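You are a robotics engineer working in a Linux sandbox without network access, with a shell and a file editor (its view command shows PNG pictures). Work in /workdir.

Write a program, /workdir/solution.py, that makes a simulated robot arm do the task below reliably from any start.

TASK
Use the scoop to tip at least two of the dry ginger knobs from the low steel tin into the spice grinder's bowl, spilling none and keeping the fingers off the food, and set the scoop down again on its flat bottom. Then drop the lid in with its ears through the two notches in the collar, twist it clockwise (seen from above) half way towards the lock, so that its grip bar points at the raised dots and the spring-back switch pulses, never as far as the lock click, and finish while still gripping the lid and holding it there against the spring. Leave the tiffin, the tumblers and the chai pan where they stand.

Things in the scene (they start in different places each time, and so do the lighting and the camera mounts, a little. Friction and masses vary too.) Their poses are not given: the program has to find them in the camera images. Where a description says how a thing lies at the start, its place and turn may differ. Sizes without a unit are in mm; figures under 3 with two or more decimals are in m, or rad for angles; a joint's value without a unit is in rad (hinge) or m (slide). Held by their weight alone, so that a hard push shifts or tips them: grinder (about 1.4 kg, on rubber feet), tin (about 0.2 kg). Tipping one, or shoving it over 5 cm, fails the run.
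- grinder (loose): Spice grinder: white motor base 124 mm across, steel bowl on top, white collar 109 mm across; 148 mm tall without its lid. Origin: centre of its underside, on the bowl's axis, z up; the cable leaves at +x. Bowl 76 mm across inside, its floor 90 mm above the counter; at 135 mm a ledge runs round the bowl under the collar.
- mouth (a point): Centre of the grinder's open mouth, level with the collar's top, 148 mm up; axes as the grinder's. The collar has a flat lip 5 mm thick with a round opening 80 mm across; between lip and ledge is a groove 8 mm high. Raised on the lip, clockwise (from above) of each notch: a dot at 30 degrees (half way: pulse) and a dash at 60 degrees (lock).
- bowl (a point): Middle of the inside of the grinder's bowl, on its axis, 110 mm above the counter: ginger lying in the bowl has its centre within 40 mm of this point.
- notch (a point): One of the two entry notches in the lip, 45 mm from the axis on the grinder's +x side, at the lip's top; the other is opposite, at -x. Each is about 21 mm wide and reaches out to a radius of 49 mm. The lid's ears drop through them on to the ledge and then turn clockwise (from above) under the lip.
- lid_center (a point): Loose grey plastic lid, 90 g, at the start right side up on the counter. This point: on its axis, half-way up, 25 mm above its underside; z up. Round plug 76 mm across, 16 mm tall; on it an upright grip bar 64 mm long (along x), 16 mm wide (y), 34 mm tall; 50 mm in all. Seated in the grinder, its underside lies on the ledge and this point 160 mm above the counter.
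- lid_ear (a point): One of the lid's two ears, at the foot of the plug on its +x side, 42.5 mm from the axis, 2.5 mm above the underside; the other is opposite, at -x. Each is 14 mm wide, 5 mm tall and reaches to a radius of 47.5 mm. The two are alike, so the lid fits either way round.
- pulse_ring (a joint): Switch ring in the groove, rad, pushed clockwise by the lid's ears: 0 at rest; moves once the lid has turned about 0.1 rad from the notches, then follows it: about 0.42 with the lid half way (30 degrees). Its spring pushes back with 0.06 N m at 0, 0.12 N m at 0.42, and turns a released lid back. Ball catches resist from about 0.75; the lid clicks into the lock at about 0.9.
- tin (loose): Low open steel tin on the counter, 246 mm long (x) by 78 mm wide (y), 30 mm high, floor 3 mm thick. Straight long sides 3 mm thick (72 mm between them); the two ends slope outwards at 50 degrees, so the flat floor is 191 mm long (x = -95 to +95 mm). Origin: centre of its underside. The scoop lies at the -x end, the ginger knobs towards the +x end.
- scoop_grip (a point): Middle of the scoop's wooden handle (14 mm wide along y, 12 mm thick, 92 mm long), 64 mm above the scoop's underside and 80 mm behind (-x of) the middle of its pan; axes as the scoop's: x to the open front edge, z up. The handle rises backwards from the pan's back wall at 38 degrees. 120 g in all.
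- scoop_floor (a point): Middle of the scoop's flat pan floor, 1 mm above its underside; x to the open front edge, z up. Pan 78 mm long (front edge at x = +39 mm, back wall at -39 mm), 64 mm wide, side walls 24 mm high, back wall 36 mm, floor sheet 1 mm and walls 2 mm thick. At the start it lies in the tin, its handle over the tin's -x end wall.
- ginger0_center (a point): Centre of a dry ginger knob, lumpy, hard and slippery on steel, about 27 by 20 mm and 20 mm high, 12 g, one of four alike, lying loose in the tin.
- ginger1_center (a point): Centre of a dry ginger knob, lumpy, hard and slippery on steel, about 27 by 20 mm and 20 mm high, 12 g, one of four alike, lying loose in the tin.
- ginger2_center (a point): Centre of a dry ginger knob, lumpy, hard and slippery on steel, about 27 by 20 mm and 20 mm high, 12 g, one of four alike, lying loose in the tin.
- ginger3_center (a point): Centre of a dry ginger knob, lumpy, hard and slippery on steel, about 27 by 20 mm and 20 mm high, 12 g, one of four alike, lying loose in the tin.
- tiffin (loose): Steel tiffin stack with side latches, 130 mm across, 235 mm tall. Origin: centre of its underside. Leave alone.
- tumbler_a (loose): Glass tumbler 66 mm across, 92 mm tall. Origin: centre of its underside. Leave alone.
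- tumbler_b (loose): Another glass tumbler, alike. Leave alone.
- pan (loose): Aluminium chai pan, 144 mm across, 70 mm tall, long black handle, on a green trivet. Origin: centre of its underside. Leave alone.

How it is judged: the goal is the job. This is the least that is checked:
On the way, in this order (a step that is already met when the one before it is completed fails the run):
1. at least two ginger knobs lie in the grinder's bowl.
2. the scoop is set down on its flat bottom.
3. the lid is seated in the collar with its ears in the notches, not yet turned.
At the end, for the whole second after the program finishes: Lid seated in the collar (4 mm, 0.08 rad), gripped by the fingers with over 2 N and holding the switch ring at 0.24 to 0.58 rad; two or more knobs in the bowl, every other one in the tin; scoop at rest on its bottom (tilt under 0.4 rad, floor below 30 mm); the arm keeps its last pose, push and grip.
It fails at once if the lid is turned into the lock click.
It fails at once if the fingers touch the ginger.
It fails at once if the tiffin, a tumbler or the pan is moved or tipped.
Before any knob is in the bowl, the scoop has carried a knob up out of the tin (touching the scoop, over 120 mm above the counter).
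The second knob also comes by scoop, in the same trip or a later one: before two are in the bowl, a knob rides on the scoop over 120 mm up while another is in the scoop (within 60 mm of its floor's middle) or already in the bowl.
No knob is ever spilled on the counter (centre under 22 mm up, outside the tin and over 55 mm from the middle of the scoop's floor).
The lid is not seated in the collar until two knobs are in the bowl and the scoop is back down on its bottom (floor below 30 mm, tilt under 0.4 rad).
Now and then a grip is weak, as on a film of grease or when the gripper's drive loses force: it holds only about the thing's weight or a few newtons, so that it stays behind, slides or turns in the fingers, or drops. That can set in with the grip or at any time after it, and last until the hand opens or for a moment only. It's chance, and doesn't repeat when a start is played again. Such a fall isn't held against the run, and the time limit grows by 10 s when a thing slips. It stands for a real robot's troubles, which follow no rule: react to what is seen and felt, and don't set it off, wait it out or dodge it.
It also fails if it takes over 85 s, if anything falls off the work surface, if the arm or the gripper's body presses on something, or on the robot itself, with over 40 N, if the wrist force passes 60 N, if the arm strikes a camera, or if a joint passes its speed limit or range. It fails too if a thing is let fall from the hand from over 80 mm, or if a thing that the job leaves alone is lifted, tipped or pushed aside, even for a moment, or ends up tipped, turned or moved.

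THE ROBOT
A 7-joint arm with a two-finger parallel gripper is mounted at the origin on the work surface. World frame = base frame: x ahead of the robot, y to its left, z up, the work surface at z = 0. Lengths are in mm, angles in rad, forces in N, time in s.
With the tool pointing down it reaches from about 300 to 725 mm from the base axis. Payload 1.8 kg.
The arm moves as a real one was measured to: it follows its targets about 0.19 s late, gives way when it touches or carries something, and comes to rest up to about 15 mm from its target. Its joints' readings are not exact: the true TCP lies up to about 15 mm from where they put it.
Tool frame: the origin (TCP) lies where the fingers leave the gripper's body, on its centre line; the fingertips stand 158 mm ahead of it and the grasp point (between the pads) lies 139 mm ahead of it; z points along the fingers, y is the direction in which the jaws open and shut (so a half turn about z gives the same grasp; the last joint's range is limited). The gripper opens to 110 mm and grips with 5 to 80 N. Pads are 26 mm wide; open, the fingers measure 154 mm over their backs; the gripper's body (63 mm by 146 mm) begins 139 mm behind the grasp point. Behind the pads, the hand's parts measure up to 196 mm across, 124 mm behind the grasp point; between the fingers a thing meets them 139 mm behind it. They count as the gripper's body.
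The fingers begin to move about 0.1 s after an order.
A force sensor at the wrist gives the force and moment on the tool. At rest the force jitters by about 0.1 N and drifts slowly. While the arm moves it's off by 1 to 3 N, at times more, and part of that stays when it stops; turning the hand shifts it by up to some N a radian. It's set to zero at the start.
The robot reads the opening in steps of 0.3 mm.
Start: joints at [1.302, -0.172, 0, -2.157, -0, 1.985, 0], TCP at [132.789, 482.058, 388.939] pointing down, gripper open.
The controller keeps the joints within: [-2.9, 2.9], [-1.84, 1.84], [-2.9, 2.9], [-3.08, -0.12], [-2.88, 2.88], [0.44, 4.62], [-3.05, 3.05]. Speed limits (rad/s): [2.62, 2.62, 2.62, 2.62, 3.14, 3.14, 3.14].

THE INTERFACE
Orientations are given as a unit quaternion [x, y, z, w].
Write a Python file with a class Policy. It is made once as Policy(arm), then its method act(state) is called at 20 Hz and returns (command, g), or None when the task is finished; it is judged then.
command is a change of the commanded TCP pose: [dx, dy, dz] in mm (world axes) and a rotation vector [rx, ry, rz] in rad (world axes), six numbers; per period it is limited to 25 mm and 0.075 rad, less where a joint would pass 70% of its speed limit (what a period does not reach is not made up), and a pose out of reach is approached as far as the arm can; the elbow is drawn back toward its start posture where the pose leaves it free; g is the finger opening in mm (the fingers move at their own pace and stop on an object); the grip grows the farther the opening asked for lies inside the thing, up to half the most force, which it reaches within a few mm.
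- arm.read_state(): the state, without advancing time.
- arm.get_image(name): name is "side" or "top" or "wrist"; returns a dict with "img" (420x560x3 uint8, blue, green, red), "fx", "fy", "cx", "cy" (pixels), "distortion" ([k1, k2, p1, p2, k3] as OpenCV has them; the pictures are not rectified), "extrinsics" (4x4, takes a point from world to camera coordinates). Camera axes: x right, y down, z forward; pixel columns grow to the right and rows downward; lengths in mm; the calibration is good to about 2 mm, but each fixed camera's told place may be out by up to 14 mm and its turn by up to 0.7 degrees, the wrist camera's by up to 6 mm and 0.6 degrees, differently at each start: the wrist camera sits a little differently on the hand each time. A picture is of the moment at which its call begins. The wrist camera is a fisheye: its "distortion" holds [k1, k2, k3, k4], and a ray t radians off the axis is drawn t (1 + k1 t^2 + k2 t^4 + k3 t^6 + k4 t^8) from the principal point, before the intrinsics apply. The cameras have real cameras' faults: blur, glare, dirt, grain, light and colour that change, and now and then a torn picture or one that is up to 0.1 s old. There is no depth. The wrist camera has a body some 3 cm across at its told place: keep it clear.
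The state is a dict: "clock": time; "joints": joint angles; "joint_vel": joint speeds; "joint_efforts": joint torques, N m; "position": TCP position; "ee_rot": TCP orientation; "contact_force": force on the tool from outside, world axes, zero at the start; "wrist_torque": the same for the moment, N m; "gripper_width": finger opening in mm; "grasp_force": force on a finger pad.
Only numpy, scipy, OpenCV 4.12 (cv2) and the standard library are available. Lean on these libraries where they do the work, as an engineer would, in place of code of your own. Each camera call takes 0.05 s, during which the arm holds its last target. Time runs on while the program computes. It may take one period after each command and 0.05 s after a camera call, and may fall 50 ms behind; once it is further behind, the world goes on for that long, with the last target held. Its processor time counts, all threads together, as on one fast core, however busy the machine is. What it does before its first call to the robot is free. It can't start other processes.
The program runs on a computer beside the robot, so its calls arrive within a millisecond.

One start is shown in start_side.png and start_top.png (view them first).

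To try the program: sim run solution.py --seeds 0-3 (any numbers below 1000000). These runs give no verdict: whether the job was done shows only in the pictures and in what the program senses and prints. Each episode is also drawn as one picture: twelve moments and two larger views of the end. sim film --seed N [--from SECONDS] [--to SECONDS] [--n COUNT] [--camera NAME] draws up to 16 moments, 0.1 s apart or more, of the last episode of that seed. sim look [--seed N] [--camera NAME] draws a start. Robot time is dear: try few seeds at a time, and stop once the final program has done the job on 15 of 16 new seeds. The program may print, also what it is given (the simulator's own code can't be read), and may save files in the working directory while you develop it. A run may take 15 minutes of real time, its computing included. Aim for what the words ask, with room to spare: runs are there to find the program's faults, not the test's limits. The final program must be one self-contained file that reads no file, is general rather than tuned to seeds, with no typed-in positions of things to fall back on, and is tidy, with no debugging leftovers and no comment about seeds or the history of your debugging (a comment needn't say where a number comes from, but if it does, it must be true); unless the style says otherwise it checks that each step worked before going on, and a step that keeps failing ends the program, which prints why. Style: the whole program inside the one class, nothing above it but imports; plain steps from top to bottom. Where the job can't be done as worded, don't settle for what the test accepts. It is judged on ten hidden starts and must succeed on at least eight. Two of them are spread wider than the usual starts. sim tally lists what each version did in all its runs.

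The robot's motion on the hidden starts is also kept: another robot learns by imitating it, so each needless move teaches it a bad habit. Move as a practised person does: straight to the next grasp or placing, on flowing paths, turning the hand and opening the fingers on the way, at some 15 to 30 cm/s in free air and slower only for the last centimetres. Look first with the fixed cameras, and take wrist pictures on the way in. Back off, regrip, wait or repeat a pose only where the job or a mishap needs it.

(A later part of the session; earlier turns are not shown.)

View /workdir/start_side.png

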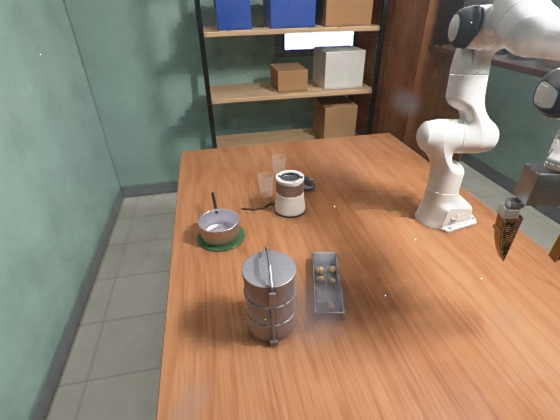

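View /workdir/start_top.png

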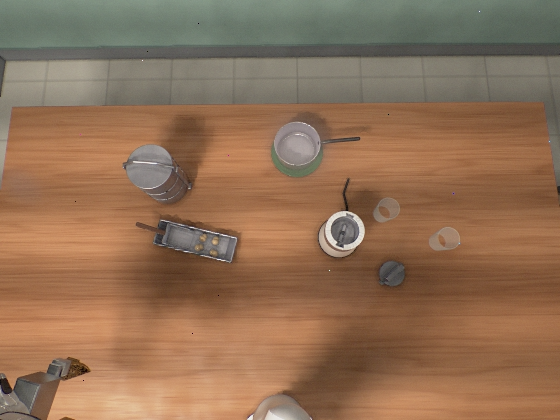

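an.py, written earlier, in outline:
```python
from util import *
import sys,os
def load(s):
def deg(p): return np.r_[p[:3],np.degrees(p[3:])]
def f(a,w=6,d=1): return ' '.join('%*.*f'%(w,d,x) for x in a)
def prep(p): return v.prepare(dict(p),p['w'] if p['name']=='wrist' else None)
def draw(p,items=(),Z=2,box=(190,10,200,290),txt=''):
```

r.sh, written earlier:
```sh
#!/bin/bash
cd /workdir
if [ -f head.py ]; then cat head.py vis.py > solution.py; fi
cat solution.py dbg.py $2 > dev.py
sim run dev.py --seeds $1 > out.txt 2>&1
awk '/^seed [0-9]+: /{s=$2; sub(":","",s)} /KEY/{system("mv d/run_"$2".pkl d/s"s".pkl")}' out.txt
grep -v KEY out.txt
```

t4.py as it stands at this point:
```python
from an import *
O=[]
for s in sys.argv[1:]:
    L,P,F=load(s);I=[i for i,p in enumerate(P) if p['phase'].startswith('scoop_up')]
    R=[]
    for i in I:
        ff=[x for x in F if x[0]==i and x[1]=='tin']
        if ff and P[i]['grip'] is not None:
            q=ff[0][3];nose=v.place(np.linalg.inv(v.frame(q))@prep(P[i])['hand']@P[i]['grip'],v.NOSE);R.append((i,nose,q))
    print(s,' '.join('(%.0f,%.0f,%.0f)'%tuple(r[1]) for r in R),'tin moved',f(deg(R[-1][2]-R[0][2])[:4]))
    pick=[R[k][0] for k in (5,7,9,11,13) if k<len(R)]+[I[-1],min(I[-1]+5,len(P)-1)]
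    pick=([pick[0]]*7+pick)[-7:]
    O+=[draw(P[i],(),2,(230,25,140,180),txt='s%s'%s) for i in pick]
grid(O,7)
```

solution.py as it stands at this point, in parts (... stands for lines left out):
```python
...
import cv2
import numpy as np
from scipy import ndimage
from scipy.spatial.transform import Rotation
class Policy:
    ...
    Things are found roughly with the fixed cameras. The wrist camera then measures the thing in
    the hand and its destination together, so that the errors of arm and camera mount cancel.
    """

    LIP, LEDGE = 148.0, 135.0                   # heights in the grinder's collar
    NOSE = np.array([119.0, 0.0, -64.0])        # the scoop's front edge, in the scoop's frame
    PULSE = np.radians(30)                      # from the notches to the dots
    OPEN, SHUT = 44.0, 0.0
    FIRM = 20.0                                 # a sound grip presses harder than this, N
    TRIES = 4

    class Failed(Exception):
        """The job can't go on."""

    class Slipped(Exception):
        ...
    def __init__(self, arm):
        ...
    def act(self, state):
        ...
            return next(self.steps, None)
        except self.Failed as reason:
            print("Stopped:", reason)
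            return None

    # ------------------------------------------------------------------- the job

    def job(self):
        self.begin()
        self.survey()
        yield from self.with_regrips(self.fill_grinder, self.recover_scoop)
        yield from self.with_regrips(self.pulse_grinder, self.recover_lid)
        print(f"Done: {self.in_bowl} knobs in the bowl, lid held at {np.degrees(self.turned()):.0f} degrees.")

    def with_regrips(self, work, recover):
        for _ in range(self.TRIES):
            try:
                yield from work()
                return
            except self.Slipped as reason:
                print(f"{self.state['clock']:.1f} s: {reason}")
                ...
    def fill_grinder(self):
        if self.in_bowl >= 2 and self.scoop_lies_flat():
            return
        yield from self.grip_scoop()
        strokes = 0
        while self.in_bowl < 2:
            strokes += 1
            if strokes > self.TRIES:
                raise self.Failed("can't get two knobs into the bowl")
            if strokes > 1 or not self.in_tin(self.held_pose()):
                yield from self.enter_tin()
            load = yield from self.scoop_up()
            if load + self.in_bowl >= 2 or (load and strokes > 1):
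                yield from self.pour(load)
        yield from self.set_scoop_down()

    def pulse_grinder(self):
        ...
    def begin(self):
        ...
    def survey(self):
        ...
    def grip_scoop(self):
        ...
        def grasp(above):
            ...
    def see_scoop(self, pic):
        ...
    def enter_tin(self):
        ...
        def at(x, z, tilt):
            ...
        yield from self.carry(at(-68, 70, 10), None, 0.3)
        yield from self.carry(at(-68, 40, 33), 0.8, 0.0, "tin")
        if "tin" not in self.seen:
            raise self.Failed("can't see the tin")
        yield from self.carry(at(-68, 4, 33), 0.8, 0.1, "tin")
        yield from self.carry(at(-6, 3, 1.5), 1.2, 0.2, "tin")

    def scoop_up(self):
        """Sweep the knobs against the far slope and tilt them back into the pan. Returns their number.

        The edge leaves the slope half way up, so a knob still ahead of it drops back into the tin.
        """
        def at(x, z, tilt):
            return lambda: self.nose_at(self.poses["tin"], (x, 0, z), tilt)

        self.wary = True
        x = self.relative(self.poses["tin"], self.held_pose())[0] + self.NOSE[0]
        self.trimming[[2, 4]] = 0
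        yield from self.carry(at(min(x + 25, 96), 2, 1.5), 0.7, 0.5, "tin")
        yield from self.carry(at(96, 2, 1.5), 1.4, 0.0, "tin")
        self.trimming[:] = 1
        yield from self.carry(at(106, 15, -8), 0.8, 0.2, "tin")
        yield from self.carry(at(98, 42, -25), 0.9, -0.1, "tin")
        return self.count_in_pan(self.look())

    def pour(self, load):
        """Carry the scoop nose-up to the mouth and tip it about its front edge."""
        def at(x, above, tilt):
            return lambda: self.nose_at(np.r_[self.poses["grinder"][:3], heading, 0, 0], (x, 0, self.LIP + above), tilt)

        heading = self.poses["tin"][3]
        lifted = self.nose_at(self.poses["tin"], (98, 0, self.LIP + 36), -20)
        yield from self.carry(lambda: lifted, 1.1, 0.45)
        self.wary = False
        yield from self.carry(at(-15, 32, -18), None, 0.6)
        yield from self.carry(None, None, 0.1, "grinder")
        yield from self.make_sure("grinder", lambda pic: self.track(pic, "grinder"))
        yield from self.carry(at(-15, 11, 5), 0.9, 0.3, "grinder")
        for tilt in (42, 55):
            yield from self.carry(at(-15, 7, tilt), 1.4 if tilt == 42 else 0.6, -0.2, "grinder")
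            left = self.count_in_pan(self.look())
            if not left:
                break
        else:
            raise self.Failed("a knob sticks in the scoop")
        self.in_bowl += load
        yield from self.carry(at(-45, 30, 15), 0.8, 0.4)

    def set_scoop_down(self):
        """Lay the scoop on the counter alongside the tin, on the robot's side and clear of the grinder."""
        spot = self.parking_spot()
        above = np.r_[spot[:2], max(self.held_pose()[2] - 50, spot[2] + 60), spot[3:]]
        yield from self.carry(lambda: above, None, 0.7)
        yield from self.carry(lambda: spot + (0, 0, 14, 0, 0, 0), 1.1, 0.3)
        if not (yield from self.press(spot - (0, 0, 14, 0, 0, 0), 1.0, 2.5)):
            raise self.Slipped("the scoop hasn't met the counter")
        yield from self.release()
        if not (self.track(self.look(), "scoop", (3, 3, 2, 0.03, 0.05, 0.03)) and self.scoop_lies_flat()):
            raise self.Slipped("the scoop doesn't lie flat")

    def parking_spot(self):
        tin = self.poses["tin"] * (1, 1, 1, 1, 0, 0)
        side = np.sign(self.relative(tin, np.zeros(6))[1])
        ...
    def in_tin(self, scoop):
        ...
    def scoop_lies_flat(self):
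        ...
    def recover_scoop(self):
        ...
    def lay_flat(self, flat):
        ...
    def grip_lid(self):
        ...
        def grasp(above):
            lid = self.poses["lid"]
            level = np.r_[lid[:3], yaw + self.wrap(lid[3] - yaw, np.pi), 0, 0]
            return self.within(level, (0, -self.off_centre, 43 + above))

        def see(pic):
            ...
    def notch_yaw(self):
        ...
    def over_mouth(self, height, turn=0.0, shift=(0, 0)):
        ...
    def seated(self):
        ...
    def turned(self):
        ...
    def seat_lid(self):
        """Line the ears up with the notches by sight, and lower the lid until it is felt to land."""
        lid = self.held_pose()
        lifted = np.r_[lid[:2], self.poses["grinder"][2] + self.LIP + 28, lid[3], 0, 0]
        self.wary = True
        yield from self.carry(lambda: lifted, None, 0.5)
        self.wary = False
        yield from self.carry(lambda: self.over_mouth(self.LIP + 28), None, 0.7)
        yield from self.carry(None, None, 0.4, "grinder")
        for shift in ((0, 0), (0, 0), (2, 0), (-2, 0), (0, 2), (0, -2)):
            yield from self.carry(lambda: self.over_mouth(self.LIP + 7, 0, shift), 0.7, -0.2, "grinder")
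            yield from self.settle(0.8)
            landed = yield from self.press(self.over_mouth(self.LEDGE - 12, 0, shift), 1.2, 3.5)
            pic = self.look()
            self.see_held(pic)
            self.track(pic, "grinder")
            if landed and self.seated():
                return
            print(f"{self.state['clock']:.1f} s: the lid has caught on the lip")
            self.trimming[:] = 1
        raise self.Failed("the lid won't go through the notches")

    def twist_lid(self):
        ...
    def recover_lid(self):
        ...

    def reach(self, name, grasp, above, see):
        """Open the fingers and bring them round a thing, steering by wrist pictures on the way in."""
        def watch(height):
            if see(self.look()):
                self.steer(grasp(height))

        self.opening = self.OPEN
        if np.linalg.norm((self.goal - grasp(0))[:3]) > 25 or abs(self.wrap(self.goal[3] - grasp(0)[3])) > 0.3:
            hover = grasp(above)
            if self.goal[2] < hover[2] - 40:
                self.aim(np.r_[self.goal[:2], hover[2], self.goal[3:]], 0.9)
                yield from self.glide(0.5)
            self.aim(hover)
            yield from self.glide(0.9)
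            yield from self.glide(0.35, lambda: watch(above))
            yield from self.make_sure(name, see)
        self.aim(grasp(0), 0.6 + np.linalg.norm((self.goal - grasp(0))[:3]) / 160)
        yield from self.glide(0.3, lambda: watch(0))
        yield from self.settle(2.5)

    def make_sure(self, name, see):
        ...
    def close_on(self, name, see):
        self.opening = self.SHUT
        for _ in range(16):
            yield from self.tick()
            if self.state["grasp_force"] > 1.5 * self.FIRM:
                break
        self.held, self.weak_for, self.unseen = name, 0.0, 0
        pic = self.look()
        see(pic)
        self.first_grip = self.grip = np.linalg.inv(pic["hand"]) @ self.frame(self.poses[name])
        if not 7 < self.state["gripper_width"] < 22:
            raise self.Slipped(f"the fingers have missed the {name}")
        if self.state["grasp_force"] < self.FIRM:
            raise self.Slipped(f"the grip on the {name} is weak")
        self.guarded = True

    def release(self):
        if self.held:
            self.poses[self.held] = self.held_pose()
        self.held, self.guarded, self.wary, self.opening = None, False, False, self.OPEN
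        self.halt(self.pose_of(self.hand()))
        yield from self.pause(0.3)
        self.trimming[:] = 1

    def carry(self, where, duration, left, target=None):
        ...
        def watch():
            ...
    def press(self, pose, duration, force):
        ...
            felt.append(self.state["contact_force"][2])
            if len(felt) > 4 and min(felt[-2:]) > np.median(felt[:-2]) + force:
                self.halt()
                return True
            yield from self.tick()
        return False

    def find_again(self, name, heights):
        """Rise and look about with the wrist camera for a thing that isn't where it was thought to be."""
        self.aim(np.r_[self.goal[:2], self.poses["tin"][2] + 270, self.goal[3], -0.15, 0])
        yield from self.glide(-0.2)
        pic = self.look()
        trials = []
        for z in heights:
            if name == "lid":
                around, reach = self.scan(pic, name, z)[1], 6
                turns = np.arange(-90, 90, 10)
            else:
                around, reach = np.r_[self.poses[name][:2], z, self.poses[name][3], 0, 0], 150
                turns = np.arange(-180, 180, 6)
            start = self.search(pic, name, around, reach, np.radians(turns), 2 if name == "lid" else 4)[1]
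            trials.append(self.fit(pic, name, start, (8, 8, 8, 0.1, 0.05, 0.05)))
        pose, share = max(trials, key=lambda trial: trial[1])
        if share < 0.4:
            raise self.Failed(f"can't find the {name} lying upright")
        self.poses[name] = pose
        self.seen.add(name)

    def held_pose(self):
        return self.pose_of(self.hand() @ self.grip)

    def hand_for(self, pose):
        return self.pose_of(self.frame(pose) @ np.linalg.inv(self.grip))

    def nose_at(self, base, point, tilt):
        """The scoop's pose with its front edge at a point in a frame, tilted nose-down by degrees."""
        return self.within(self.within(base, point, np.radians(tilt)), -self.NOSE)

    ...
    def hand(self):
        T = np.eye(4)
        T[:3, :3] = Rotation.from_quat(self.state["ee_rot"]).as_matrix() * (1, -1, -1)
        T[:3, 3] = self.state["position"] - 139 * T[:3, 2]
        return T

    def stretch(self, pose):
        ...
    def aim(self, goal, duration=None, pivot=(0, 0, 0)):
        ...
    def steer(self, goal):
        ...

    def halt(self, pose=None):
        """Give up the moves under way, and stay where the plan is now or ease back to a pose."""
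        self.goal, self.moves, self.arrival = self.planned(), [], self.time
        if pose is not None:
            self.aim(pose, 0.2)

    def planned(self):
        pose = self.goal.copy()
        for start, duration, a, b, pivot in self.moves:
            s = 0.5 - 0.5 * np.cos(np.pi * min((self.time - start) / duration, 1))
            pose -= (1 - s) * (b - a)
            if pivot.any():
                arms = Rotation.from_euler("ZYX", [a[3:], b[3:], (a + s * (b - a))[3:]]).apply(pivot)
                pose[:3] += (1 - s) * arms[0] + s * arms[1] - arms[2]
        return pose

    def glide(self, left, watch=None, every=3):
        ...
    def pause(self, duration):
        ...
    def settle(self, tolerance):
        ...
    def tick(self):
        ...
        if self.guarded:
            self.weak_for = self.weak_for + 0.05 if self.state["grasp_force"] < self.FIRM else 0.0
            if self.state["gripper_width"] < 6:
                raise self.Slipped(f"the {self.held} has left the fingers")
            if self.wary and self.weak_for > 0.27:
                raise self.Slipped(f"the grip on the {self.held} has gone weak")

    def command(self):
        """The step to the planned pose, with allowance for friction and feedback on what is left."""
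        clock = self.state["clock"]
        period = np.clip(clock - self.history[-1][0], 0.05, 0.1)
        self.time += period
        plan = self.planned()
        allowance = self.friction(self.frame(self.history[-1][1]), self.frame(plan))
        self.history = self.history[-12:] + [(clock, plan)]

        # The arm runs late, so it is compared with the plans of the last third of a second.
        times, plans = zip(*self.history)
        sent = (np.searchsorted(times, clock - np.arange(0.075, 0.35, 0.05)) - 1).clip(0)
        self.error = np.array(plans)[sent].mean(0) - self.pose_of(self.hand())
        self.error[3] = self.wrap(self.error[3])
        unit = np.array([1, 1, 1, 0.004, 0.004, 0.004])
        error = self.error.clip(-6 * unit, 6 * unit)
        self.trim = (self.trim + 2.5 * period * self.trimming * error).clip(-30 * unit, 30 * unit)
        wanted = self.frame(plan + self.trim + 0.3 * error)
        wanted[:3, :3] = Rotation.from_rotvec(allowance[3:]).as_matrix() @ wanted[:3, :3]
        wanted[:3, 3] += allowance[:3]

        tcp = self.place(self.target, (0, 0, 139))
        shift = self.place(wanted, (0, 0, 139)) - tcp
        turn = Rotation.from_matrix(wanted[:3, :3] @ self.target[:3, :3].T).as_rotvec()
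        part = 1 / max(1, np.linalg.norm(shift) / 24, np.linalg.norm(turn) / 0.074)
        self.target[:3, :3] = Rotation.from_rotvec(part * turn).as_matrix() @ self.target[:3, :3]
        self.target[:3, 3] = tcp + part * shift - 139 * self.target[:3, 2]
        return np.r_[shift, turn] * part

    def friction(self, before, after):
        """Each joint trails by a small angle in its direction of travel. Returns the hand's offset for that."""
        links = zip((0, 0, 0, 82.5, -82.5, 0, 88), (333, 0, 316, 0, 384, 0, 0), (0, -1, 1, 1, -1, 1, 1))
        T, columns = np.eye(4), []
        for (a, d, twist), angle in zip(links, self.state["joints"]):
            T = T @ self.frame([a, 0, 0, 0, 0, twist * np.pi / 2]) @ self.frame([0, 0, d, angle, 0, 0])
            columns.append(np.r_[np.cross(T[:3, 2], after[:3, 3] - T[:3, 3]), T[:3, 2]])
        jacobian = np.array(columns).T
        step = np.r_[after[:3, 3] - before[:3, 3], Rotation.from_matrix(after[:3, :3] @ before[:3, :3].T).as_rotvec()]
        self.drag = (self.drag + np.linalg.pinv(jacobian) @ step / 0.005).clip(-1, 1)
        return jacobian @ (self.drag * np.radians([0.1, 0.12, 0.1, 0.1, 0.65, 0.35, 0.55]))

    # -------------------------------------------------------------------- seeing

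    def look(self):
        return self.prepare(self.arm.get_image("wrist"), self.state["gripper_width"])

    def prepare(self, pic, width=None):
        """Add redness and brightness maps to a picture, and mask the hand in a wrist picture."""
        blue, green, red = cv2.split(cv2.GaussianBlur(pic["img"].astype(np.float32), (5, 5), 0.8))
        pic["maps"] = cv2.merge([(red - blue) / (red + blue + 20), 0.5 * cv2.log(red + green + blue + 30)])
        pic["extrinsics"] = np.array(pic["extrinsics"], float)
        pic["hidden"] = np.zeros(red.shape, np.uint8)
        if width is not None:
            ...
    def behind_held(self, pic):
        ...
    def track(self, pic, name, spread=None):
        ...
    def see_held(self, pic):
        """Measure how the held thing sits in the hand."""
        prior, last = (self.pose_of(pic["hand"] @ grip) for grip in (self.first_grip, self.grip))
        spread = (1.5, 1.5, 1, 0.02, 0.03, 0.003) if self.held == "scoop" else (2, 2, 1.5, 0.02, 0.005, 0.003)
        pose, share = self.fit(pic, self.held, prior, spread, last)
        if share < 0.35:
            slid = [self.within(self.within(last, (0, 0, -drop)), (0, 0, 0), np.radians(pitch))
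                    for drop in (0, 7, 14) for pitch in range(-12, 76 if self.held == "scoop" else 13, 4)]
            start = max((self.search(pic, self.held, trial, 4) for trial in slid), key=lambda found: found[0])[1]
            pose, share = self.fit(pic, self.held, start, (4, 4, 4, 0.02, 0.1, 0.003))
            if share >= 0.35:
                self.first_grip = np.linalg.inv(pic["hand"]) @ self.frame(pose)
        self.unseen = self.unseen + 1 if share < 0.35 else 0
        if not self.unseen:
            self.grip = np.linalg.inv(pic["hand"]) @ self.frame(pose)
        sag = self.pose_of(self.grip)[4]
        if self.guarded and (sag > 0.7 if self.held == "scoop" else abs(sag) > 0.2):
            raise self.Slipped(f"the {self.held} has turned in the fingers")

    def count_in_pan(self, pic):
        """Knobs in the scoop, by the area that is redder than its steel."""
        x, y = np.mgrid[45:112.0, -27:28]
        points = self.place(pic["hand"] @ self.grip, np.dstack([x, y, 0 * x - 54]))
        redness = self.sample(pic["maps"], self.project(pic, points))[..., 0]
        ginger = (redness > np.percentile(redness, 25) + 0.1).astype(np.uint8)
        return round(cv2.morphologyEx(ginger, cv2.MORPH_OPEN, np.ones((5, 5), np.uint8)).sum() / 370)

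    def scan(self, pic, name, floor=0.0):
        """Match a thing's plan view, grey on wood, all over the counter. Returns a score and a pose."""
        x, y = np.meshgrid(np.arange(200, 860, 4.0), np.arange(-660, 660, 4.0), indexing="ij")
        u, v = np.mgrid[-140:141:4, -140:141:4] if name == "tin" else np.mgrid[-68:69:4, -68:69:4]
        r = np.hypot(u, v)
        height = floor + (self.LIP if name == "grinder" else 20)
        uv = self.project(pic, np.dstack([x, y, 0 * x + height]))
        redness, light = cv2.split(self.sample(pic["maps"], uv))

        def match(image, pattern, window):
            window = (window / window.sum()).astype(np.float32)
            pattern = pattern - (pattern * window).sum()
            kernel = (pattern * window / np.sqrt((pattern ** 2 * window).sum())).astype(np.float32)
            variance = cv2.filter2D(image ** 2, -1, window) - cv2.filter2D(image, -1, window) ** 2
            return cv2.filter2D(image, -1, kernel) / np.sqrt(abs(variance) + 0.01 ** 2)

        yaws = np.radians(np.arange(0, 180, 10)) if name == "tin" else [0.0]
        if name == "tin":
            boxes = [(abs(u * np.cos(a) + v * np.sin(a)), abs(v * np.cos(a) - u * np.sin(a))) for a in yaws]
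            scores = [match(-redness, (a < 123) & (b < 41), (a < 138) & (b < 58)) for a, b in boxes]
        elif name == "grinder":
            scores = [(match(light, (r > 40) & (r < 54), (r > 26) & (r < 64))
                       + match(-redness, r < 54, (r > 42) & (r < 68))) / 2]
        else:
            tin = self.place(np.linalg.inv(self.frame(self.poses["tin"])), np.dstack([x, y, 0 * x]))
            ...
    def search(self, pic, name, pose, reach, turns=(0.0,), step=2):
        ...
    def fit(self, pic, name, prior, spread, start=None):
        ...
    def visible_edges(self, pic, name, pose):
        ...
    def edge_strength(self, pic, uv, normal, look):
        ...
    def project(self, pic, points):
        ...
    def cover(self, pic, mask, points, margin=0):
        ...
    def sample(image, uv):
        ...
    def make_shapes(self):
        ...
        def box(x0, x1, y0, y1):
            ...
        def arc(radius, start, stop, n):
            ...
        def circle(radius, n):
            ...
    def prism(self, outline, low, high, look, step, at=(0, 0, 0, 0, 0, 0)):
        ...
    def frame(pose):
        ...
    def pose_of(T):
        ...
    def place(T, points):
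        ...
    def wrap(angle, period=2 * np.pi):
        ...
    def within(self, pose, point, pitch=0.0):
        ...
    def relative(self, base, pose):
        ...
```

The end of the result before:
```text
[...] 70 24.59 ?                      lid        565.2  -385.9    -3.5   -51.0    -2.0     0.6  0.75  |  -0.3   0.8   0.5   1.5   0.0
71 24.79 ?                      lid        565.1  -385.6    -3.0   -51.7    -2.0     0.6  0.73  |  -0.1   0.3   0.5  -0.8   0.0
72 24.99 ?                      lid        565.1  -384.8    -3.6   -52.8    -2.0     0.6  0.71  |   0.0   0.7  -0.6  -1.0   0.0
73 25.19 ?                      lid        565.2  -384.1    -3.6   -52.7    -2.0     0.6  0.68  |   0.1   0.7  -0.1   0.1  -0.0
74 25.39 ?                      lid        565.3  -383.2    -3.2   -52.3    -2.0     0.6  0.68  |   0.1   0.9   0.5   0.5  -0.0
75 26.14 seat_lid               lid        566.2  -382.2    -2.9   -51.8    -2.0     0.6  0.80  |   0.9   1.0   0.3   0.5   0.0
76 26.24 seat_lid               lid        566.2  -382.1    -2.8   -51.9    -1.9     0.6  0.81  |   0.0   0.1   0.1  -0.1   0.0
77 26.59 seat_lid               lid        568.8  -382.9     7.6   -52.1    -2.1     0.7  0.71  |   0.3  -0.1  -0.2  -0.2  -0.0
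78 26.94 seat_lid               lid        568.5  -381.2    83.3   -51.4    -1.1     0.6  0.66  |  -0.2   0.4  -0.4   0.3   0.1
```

```bash
cd /workdir; python3 - <<'E'
s=open('solution.py').read()
def rep(a,b,n=1):
    global s
    assert s.count(a)>=1,a
    s=s.replace(a,b)
def between(a,b,new):
    global s
    i=s.index(a);j=s.index(b,i);s=s[:i]+new+s[j:]

between("    def command(self):","    # -------------------------------------------------------------------- seeing",'''    def command(self):
        """The step to the planned pose, with an allowance for friction and feedback on what is left."""
        clock = self.state["clock"]
        period = np.clip(clock - self.history[-1][0], 0.05, 0.1)
        self.time += period
        plan = self.planned()
        allowance = self.friction(self.tcp_step(self.frame(self.history[-1][1]), self.frame(plan)), period)
        self.history = self.history[-12:] + [(clock, plan)]

        # The arm runs late, so it is compared with the plans of the last third of a second.
        times, plans = zip(*self.history)
        sent = (np.searchsorted(times, clock - np.arange(0.075, 0.35, 0.05)) - 1).clip(0)
        due = np.array(plans)[sent].mean(0)
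        self.error = due - self.pose_of(self.hand())
        self.error[3] = self.wrap(self.error[3])
        unit = np.array([1, 1, 1, 0.004, 0.004, 0.004])
        error = self.error.clip(-6 * unit, 6 * unit)
        gain = 2.5 / (1 + (np.linalg.norm((plan - due) / unit) / 30) ** 2)
        self.trim = (self.trim + gain * period * self.trimming * error).clip(-30 * unit, 30 * unit)

        step = self.tcp_step(self.target, self.frame(plan + self.trim + 0.3 * error)) + allowance
        step /= max(1, np.linalg.norm(step[:3]) / 24, np.linalg.norm(step[3:]) / 0.074)
        tcp = self.place(self.target, (0, 0, self.FINGER)) + step[:3]
        self.target[:3, :3] = Rotation.from_rotvec(step[3:]).as_matrix() @ self.target[:3, :3]
        self.target[:3, 3] = tcp - self.FINGER * self.target[:3, 2]
        return step

    def tcp_step(self, before, after):
        """The TCP's shift and rotation vector between two frames of the hand."""
        return np.r_[self.place(after, (0, 0, self.FINGER)) - self.place(before, (0, 0, self.FINGER)),
                     Rotation.from_matrix(after[:3, :3] @ before[:3, :3].T).as_rotvec()]

    def friction(self, step, period):
        """How far friction in the joints will hold the soft arm back, by a model fitted to its recorded motion."""
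        links = zip((0, 0, 0, 82.5, -82.5, 0, 88), (333, 0, 316, 0, 384, 0, 0), (0, -1, 1, 1, -1, 1, 1))
        T, columns = np.eye(4), []
        for (a, d, twist), angle in zip(links, self.state["joints"]):
            T = T @ self.frame([a, 0, 0, 0, 0, twist * np.pi / 2]) @ self.frame([0, 0, d, angle, 0, 0])
            columns.append(np.r_[np.cross(T[:3, 2], self.state["position"] - T[:3, 3]), T[:3, 2]])
        jacobian = np.array(columns).T
        turns = np.linalg.pinv(jacobian) @ step
        self.drag = (self.drag + turns / 0.005).clip(-1, 1)
        torque = (self.drag * (0.2, 0.5, 0.35, 0.5, 0.65, 0.5, 0.3)
                  + turns / period * (0, 4.3, 0.8, 3.9, 1, 0.4, 0.45))
        stiffness = np.diag([40, 30, 50, 25, 35, 25, 10]) + jacobian.T * np.repeat((3e-4, 10), 3) @ jacobian
        return jacobian @ np.linalg.solve(stiffness, torque)

''')
rep('''    OPEN, SHUT''','''    FINGER = 139.0                              # from the grasp point back to the TCP
    OPEN, SHUT''')
rep('self.state["position"] - 139 * T[:3, 2]','self.state["position"] - self.FINGER * T[:3, 2]')

between("    def scoop_up(self):","    def set_scoop_down",'''    def scoop_up(self):
        """Sweep the knobs against the far slope and tilt them back into the pan. Returns their number.

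        The edge backs off the slope while still low: a knob that isn't safely on the pan then
        drops back into the tin, instead of riding up over the rim.
        """
        def at(x, z, tilt):
            return lambda: self.nose_at(self.poses["tin"], (x, 0, z), tilt)

        self.wary = True
        for _ in range(3):
            x = self.relative(self.poses["tin"], self.held_pose())[0] + self.NOSE[0]
            self.trimming[[2, 4]] = 0
            if x < 40:
                yield from self.carry(at(x + 25, 2, 1.5), 0.7, 0.5, "tin")
                yield from self.carry(at(96, 2, 1.5), 1.4, 0.0, "tin")
            else:
                yield from self.carry(at(x - 5, 2, 1.5), 0.6, 0.1, "tin")
                yield from self.carry(at(96, 2, 1.5), 0.7, 0.0, "tin")
            self.trimming[:] = 1
            yield from self.carry(at(104, 12, -6.5), 0.6, 0.0, "tin")
            yield from self.carry(at(78, 14, -8), 0.7, 0.0, "tin")
            if self.count_in_pan(self.look()) + self.in_bowl >= 2:
                break
        yield from self.carry(at(74, 44, -24), 0.8, 0.0, "tin")
        return self.count_in_pan(self.look())

    def pour(self):
        """Carry the scoop nose-up to the mouth, tip it about its front edge and count what is in the bowl."""
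        def at(x, above, tilt):
            return lambda: self.nose_at(np.r_[self.poses["grinder"][:3], heading, 0, 0], (x, 0, self.LIP + above), tilt)

        heading = self.poses["tin"][3]
        lifted = self.nose_at(self.poses["tin"], (85, 0, self.LIP + 36), -20)
        yield from self.carry(lambda: lifted, 1.1, 0.5)
        self.wary = False
        yield from self.carry(at(-15, 32, -18), None, 0.7)
        yield from self.carry(None, None, 0.0, "grinder")
        yield from self.make_sure("grinder", lambda pic: self.track(pic, "grinder"))
        yield from self.carry(at(-15, 11, 3), 0.9, 0.25, "grinder")
        for tilt in (42, 58):
            yield from self.carry(at(-15, 7, tilt), 1.4, -0.2, "grinder")
            left = self.count_in_pan(self.look())
            if not left:
                break
        yield from self.carry(at(-45, 30, 15), 0.8, 0.4)
        self.in_bowl = max(self.in_bowl, self.count_in_bowl(self.look()))
        if left and self.in_bowl < 4:
            raise self.Failed("a knob sticks in the scoop")

''')
rep("yield from self.pour(load)","yield from self.pour()")
between("    def count_in_pan","    def scan(",'''    def count_in_pan(self, pic):
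        x, y = np.mgrid[44:116.0, -30:31]
        return self.count_knobs(pic, self.place(pic["hand"] @ self.grip, np.dstack([x, y, 0 * x - 54])), x > 0)

    def count_in_bowl(self, pic):
        """Knobs on that part of the bowl's floor which can be seen through the mouth."""
        self.track(pic, "grinder")
        x, y = np.mgrid[-38:39.0, -38:39]
        floor, T = np.dstack([x, y, 0 * x + 104]), self.frame(self.poses["grinder"])
        eye = np.linalg.inv(pic["extrinsics"] @ T)[:3, 3]
        mouth = floor + (eye - floor) * (self.LIP - 104) / (eye[2] - 104)
        in_view = (np.hypot(x, y) < 38) & (np.hypot(mouth[..., 0], mouth[..., 1]) < 38)
        return self.count_knobs(pic, self.place(T, floor), in_view)

    def count_knobs(self, pic, points, in_view):
        """Cover what is redder than the steel with knob-sized discs; points is a 1 mm grid."""
        redness = cv2.medianBlur(self.sample(pic["maps"], self.project(pic, points))[..., 0], 5)
        steel, reddest = np.percentile(redness[in_view], (15, 96))
        ginger = ((redness > steel + max(0.45 * (reddest - steel), 0.1)) & in_view).astype(np.float32)
        disc = cv2.getStructuringElement(cv2.MORPH_ELLIPSE, (19, 19)).astype(np.float32)
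        for count in range(4):
            _, share, _, at = cv2.minMaxLoc(cv2.filter2D(ginger, -1, disc / disc.sum(), borderType=cv2.BORDER_CONSTANT))
            if share < 0.62:
                return count
            cv2.circle(ginger, at, 13, 0, -1)
        return 4

''')
rep("(0, -self.off_centre, 43 + above)","(0, -self.off_centre, 46 + above)")
rep("yield from self.settle(0.8)","yield from self.settle(1.0)")
rep('''        self.halt(self.pose_of(self.hand()))
''','')
between("    def halt(","    def planned",'''    def halt(self):
        """Give up the moves under way, and stay where the plan is now."""
        self.goal, self.moves, self.arrival = self.planned(), [], self.time

''')
between("        self.opening = self.OPEN\n        if np.linalg","            hover = grasp(above)",'''        self.opening = self.OPEN
        off = self.goal - grasp(0)
        off_line = np.linalg.norm(off[:2]) + 40 * abs(self.wrap(off[3]))
        if name not in self.seen or off_line > (50 if off[2] > 60 else 14):
''')
between("    def find_again(","    def held_pose",'''    def find_again(self, name, heights):
        """Look for a thing that isn't where it was thought to be: from here, then from higher up."""
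        last = self.poses[name]
        for view in (None, np.r_[self.goal[:2], self.poses["tin"][2] + 290, self.goal[3], -0.15, 0]):
            if view is not None:
                self.aim(view)
                yield from self.glide(-0.2)
            pic, trials = self.look(), []
            for z in heights:
                around = np.r_[last[:2], z, last[3], 0, 0]
                if name == "scoop":
                    turns = np.arange(-30, 31, 5) if view is None else np.arange(-180, 180, 6)
                    start = self.search(pic, name, around, 60 if view is None else 150, np.radians(turns), 3)[1]
                else:
                    around = self.search(pic, name, around, 40)[1] if view is None else self.scan(pic, name, z)[1]
                    start = self.search(pic, name, around, 6, np.radians(np.arange(-90, 90, 10)))[1]
                tilt = 0.05 if name == "scoop" or z > heights[0] else 0
                trials.append(self.fit(pic, name, start, (8, 8, 6, 0.1, tilt, tilt)))
            pose, share = max(trials, key=lambda trial: trial[1])
            if share > (0.55 if view is None else 0.42):
                self.poses[name] = pose
                self.seen.add(name)
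                return
        raise self.Failed(f"can't find the {name} lying upright")

''')
rep("self.held, self.weak_for, self.unseen = name, 0.0, 0","self.held, self.weak_for = name, 0.0")
rep('''        self.unseen = self.unseen + 1 if share < 0.35 else 0
        if not self.unseen:
''','''        if share >= 0.35:
''')
open('solution.py','w').write(s)
open('x_scoop.py','w').write('''
    def job(self):
        self.begin(); self.survey()
        yield from self.grip_scoop()
        n=yield from self.scoop_up()
        print('load',n)
        yield from self.pause(0.2)
        self.look()
''')
E
cat > t4.py <<'E'
from an import *
O=[]
for s in sys.argv[1:]:
    L,P,F=load(s);I=[i for i,p in enumerate(P) if 'scoop_up' in p['phase']]
    R=[]
    for i in I:
        ff=[x for x in F if x[0]==i and x[1]=='tin']
        if ff and P[i]['grip'] is not None:
            q=ff[0][3];nose=v.place(np.linalg.inv(v.frame(q))@prep(P[i])['hand']@P[i]['grip'],v.NOSE);R.append((i,nose,q))
    print(s,' '.join('(%.0f,%.0f,%.0f)'%tuple(r[1]) for r in R),'tin moved',f(deg(R[-1][2]-R[0][2])[:4]))
    E=np.array([deg(l['err']) for l in L]);print('   rms err',f(E.std(0)),'max',f(abs(E).max(0)))
    k0=[k for k,r in enumerate(R) if r[1][0]>88][0]
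    pick=[R[k][0] for k in np.linspace(k0,len(R)-1,8).round().astype(int)]+[min(I[-1]+1,len(P)-1)]
    O+=[draw(P[i],(),1.6,(235,30,135,160),txt='s%s'%s) for i in pick]
grid(O,9)
E
time ./r.sh 4-11 x_scoop.py | grep -v 'drawn\|printed\|peaks'; python3 t4.py 4 5 6 7 8 9 10 11
```

View /workdir/m.png

```text
seed 4: ran (10.8 s, 0.35 s of it while the program computed)
    load 4
seed 5: ran (11.04 s, 0.49 s of it while the program computed)
    load 3
seed 6: ran (11.0 s, 0.5 s of it while the program computed)
    load 3
seed 7: ran (10.68 s, 0.48 s of it while the program computed)
    load 3
seed 8: ran (11.0 s, 0.55 s of it while the program computed)
    load 4
seed 9: ran (10.62 s, 0.53 s of it while the program computed)
    load 2
seed 10: ran (10.61 s, 0.51 s of it while the program computed)
    load 3
seed 11: ran (11.03 s, 0.53 s of it while the program computed)
    load 4
8 run
4 (-13,3,3) (-14,1,1) (-9,0,0) (11,0,1) (34,2,1) (50,2,5) (65,0,2) (84,1,2) (91,2,-0) (92,1,1) (97,-1,8) (99,-1,11) (100,-0,12) (102,-0,17) (91,3,17) (81,1,18) (80,-1,14) (76,-2,25) (68,-3,37) tin moved   -1.8   -7.3    0.6   -0.1
   rms err    1.1    2.4    1.9    0.2    0.3    0.3 max    2.9    6.9    7.9    0.8    0.8    1.0
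5 (-15,-1,3) (-16,-1,1) (-7,2,1) (14,4,2) (34,3,3) (49,2,2) (65,1,1) (82,1,2) (92,0,2) (93,1,3) (98,1,7) (101,0,10) (102,-0,12) (101,0,14) (90,1,14) (80,-0,13) (78,-2,18) (74,-2,29) (70,-2,31) tin moved   -1.1   -6.2    1.5   -0.1
   rms err    1.3    2.0    1.8    0.2    0.3    0.3 max    3.0    5.7    6.5    0.8    1.0    0.9
6 (-12,-3,3) (-12,-4,3) (-7,-4,4) (11,-3,5) (32,0,1) (49,2,1) (66,1,1) (81,1,2) (88,1,1) (92,1,1) (98,-0,7) (99,-2,9) (101,-2,11) (101,-1,14) (91,2,14) (78,-1,11) (77,-2,16) (79,0,28) (74,1,33) tin moved   -0.4   -6.0   -0.9   -0.2
   rms err    1.3    2.1    2.2    0.2    0.3    0.2 max    3.0    6.8    8.5    0.8    1.0    0.8
7 (-9,5,3) (-8,5,9) (2,6,12) (19,4,9) (39,5,12) (52,6,14) (63,4,10) (79,3,9) (91,2,11) (92,1,5) (99,-4,7) (99,-3,11) (99,-3,12) (100,-4,13) (98,-3,15) (87,-2,17) (84,-2,20) (80,-0,26) (74,-1,35) tin moved   -0.2   -4.9    0.5   -0.5
   rms err    1.6    2.9    3.8    0.3    0.3    0.3 max    4.9   10.9    9.9    1.2    1.0    0.6
8 (-15,3,3) (-13,3,9) (-7,4,10) (11,4,9) (30,4,5) (40,2,4) (57,-2,0) (81,-2,2) (96,-2,2) (97,-2,2) (101,-3,5) (103,-3,9) (103,-3,12) (101,-0,16) (89,2,12) (77,1,15) (77,-1,14) (79,-1,23) (73,-0,33) tin moved    0.8   -1.1   -0.9   -0.0
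   rms err    1.4    2.4    2.6    0.2    0.3    0.2 max    3.4    7.2    8.6    1.1    0.8    0.6
9 (-15,-2,3) (-15,-2,1) (-6,1,0) (16,4,5) (32,2,2) (48,2,0) (64,2,2) (84,2,5) (95,-1,1) (96,-0,3) (98,-4,7) (98,-3,9) (98,-3,12) (100,-2,12) (92,0,13) (77,0,14) (76,-0,15) (80,-1,24) (74,-1,30) tin moved    1.7   -4.0   -0.9    0.1
   rms err    1.7    2.3    1.9    0.2    0.3    0.2 max    5.3    5.9    7.8    1.2    0.7    0.7
10 (-12,3,3) (-12,4,3) (-3,4,4) (16,3,2) (35,2,1) (48,0,0) (61,-0,1) (80,-0,2) (93,2,3) (96,2,2) (98,-1,4) (101,-4,9) (101,-3,12) (100,-1,13) (89,-0,14) (75,-1,14) (76,-0,15) (80,0,25) (72,0,34) tin moved    1.0   -7.7   -1.2    0.1
   rms err    1.6    2.2    1.7    0.2    0.2    0.2 max    4.2    6.9    6.6    1.2    0.6    0.5
11 (-8,-0,3) (-8,-0,2) (-2,-1,2) (15,-2,1) (36,-1,1) (51,-1,0) (68,-2,2) (84,-1,1) (94,-0,1) (97,1,3) (101,-1,5) (103,-2,10) (102,-2,11) (99,1,13) (87,2,13) (77,-1,12) (77,-2,18) (76,0,30) (69,-0,35) tin moved    0.2   -1.7   -1.9   -0.1
   rms err    1.2    1.9    2.1    0.2    0.3    0.2 max    3.2    5.5    9.8    1.0    0.8    0.7

real	1m49.786s
user	0m0.136s
sys	0m0.067s
```

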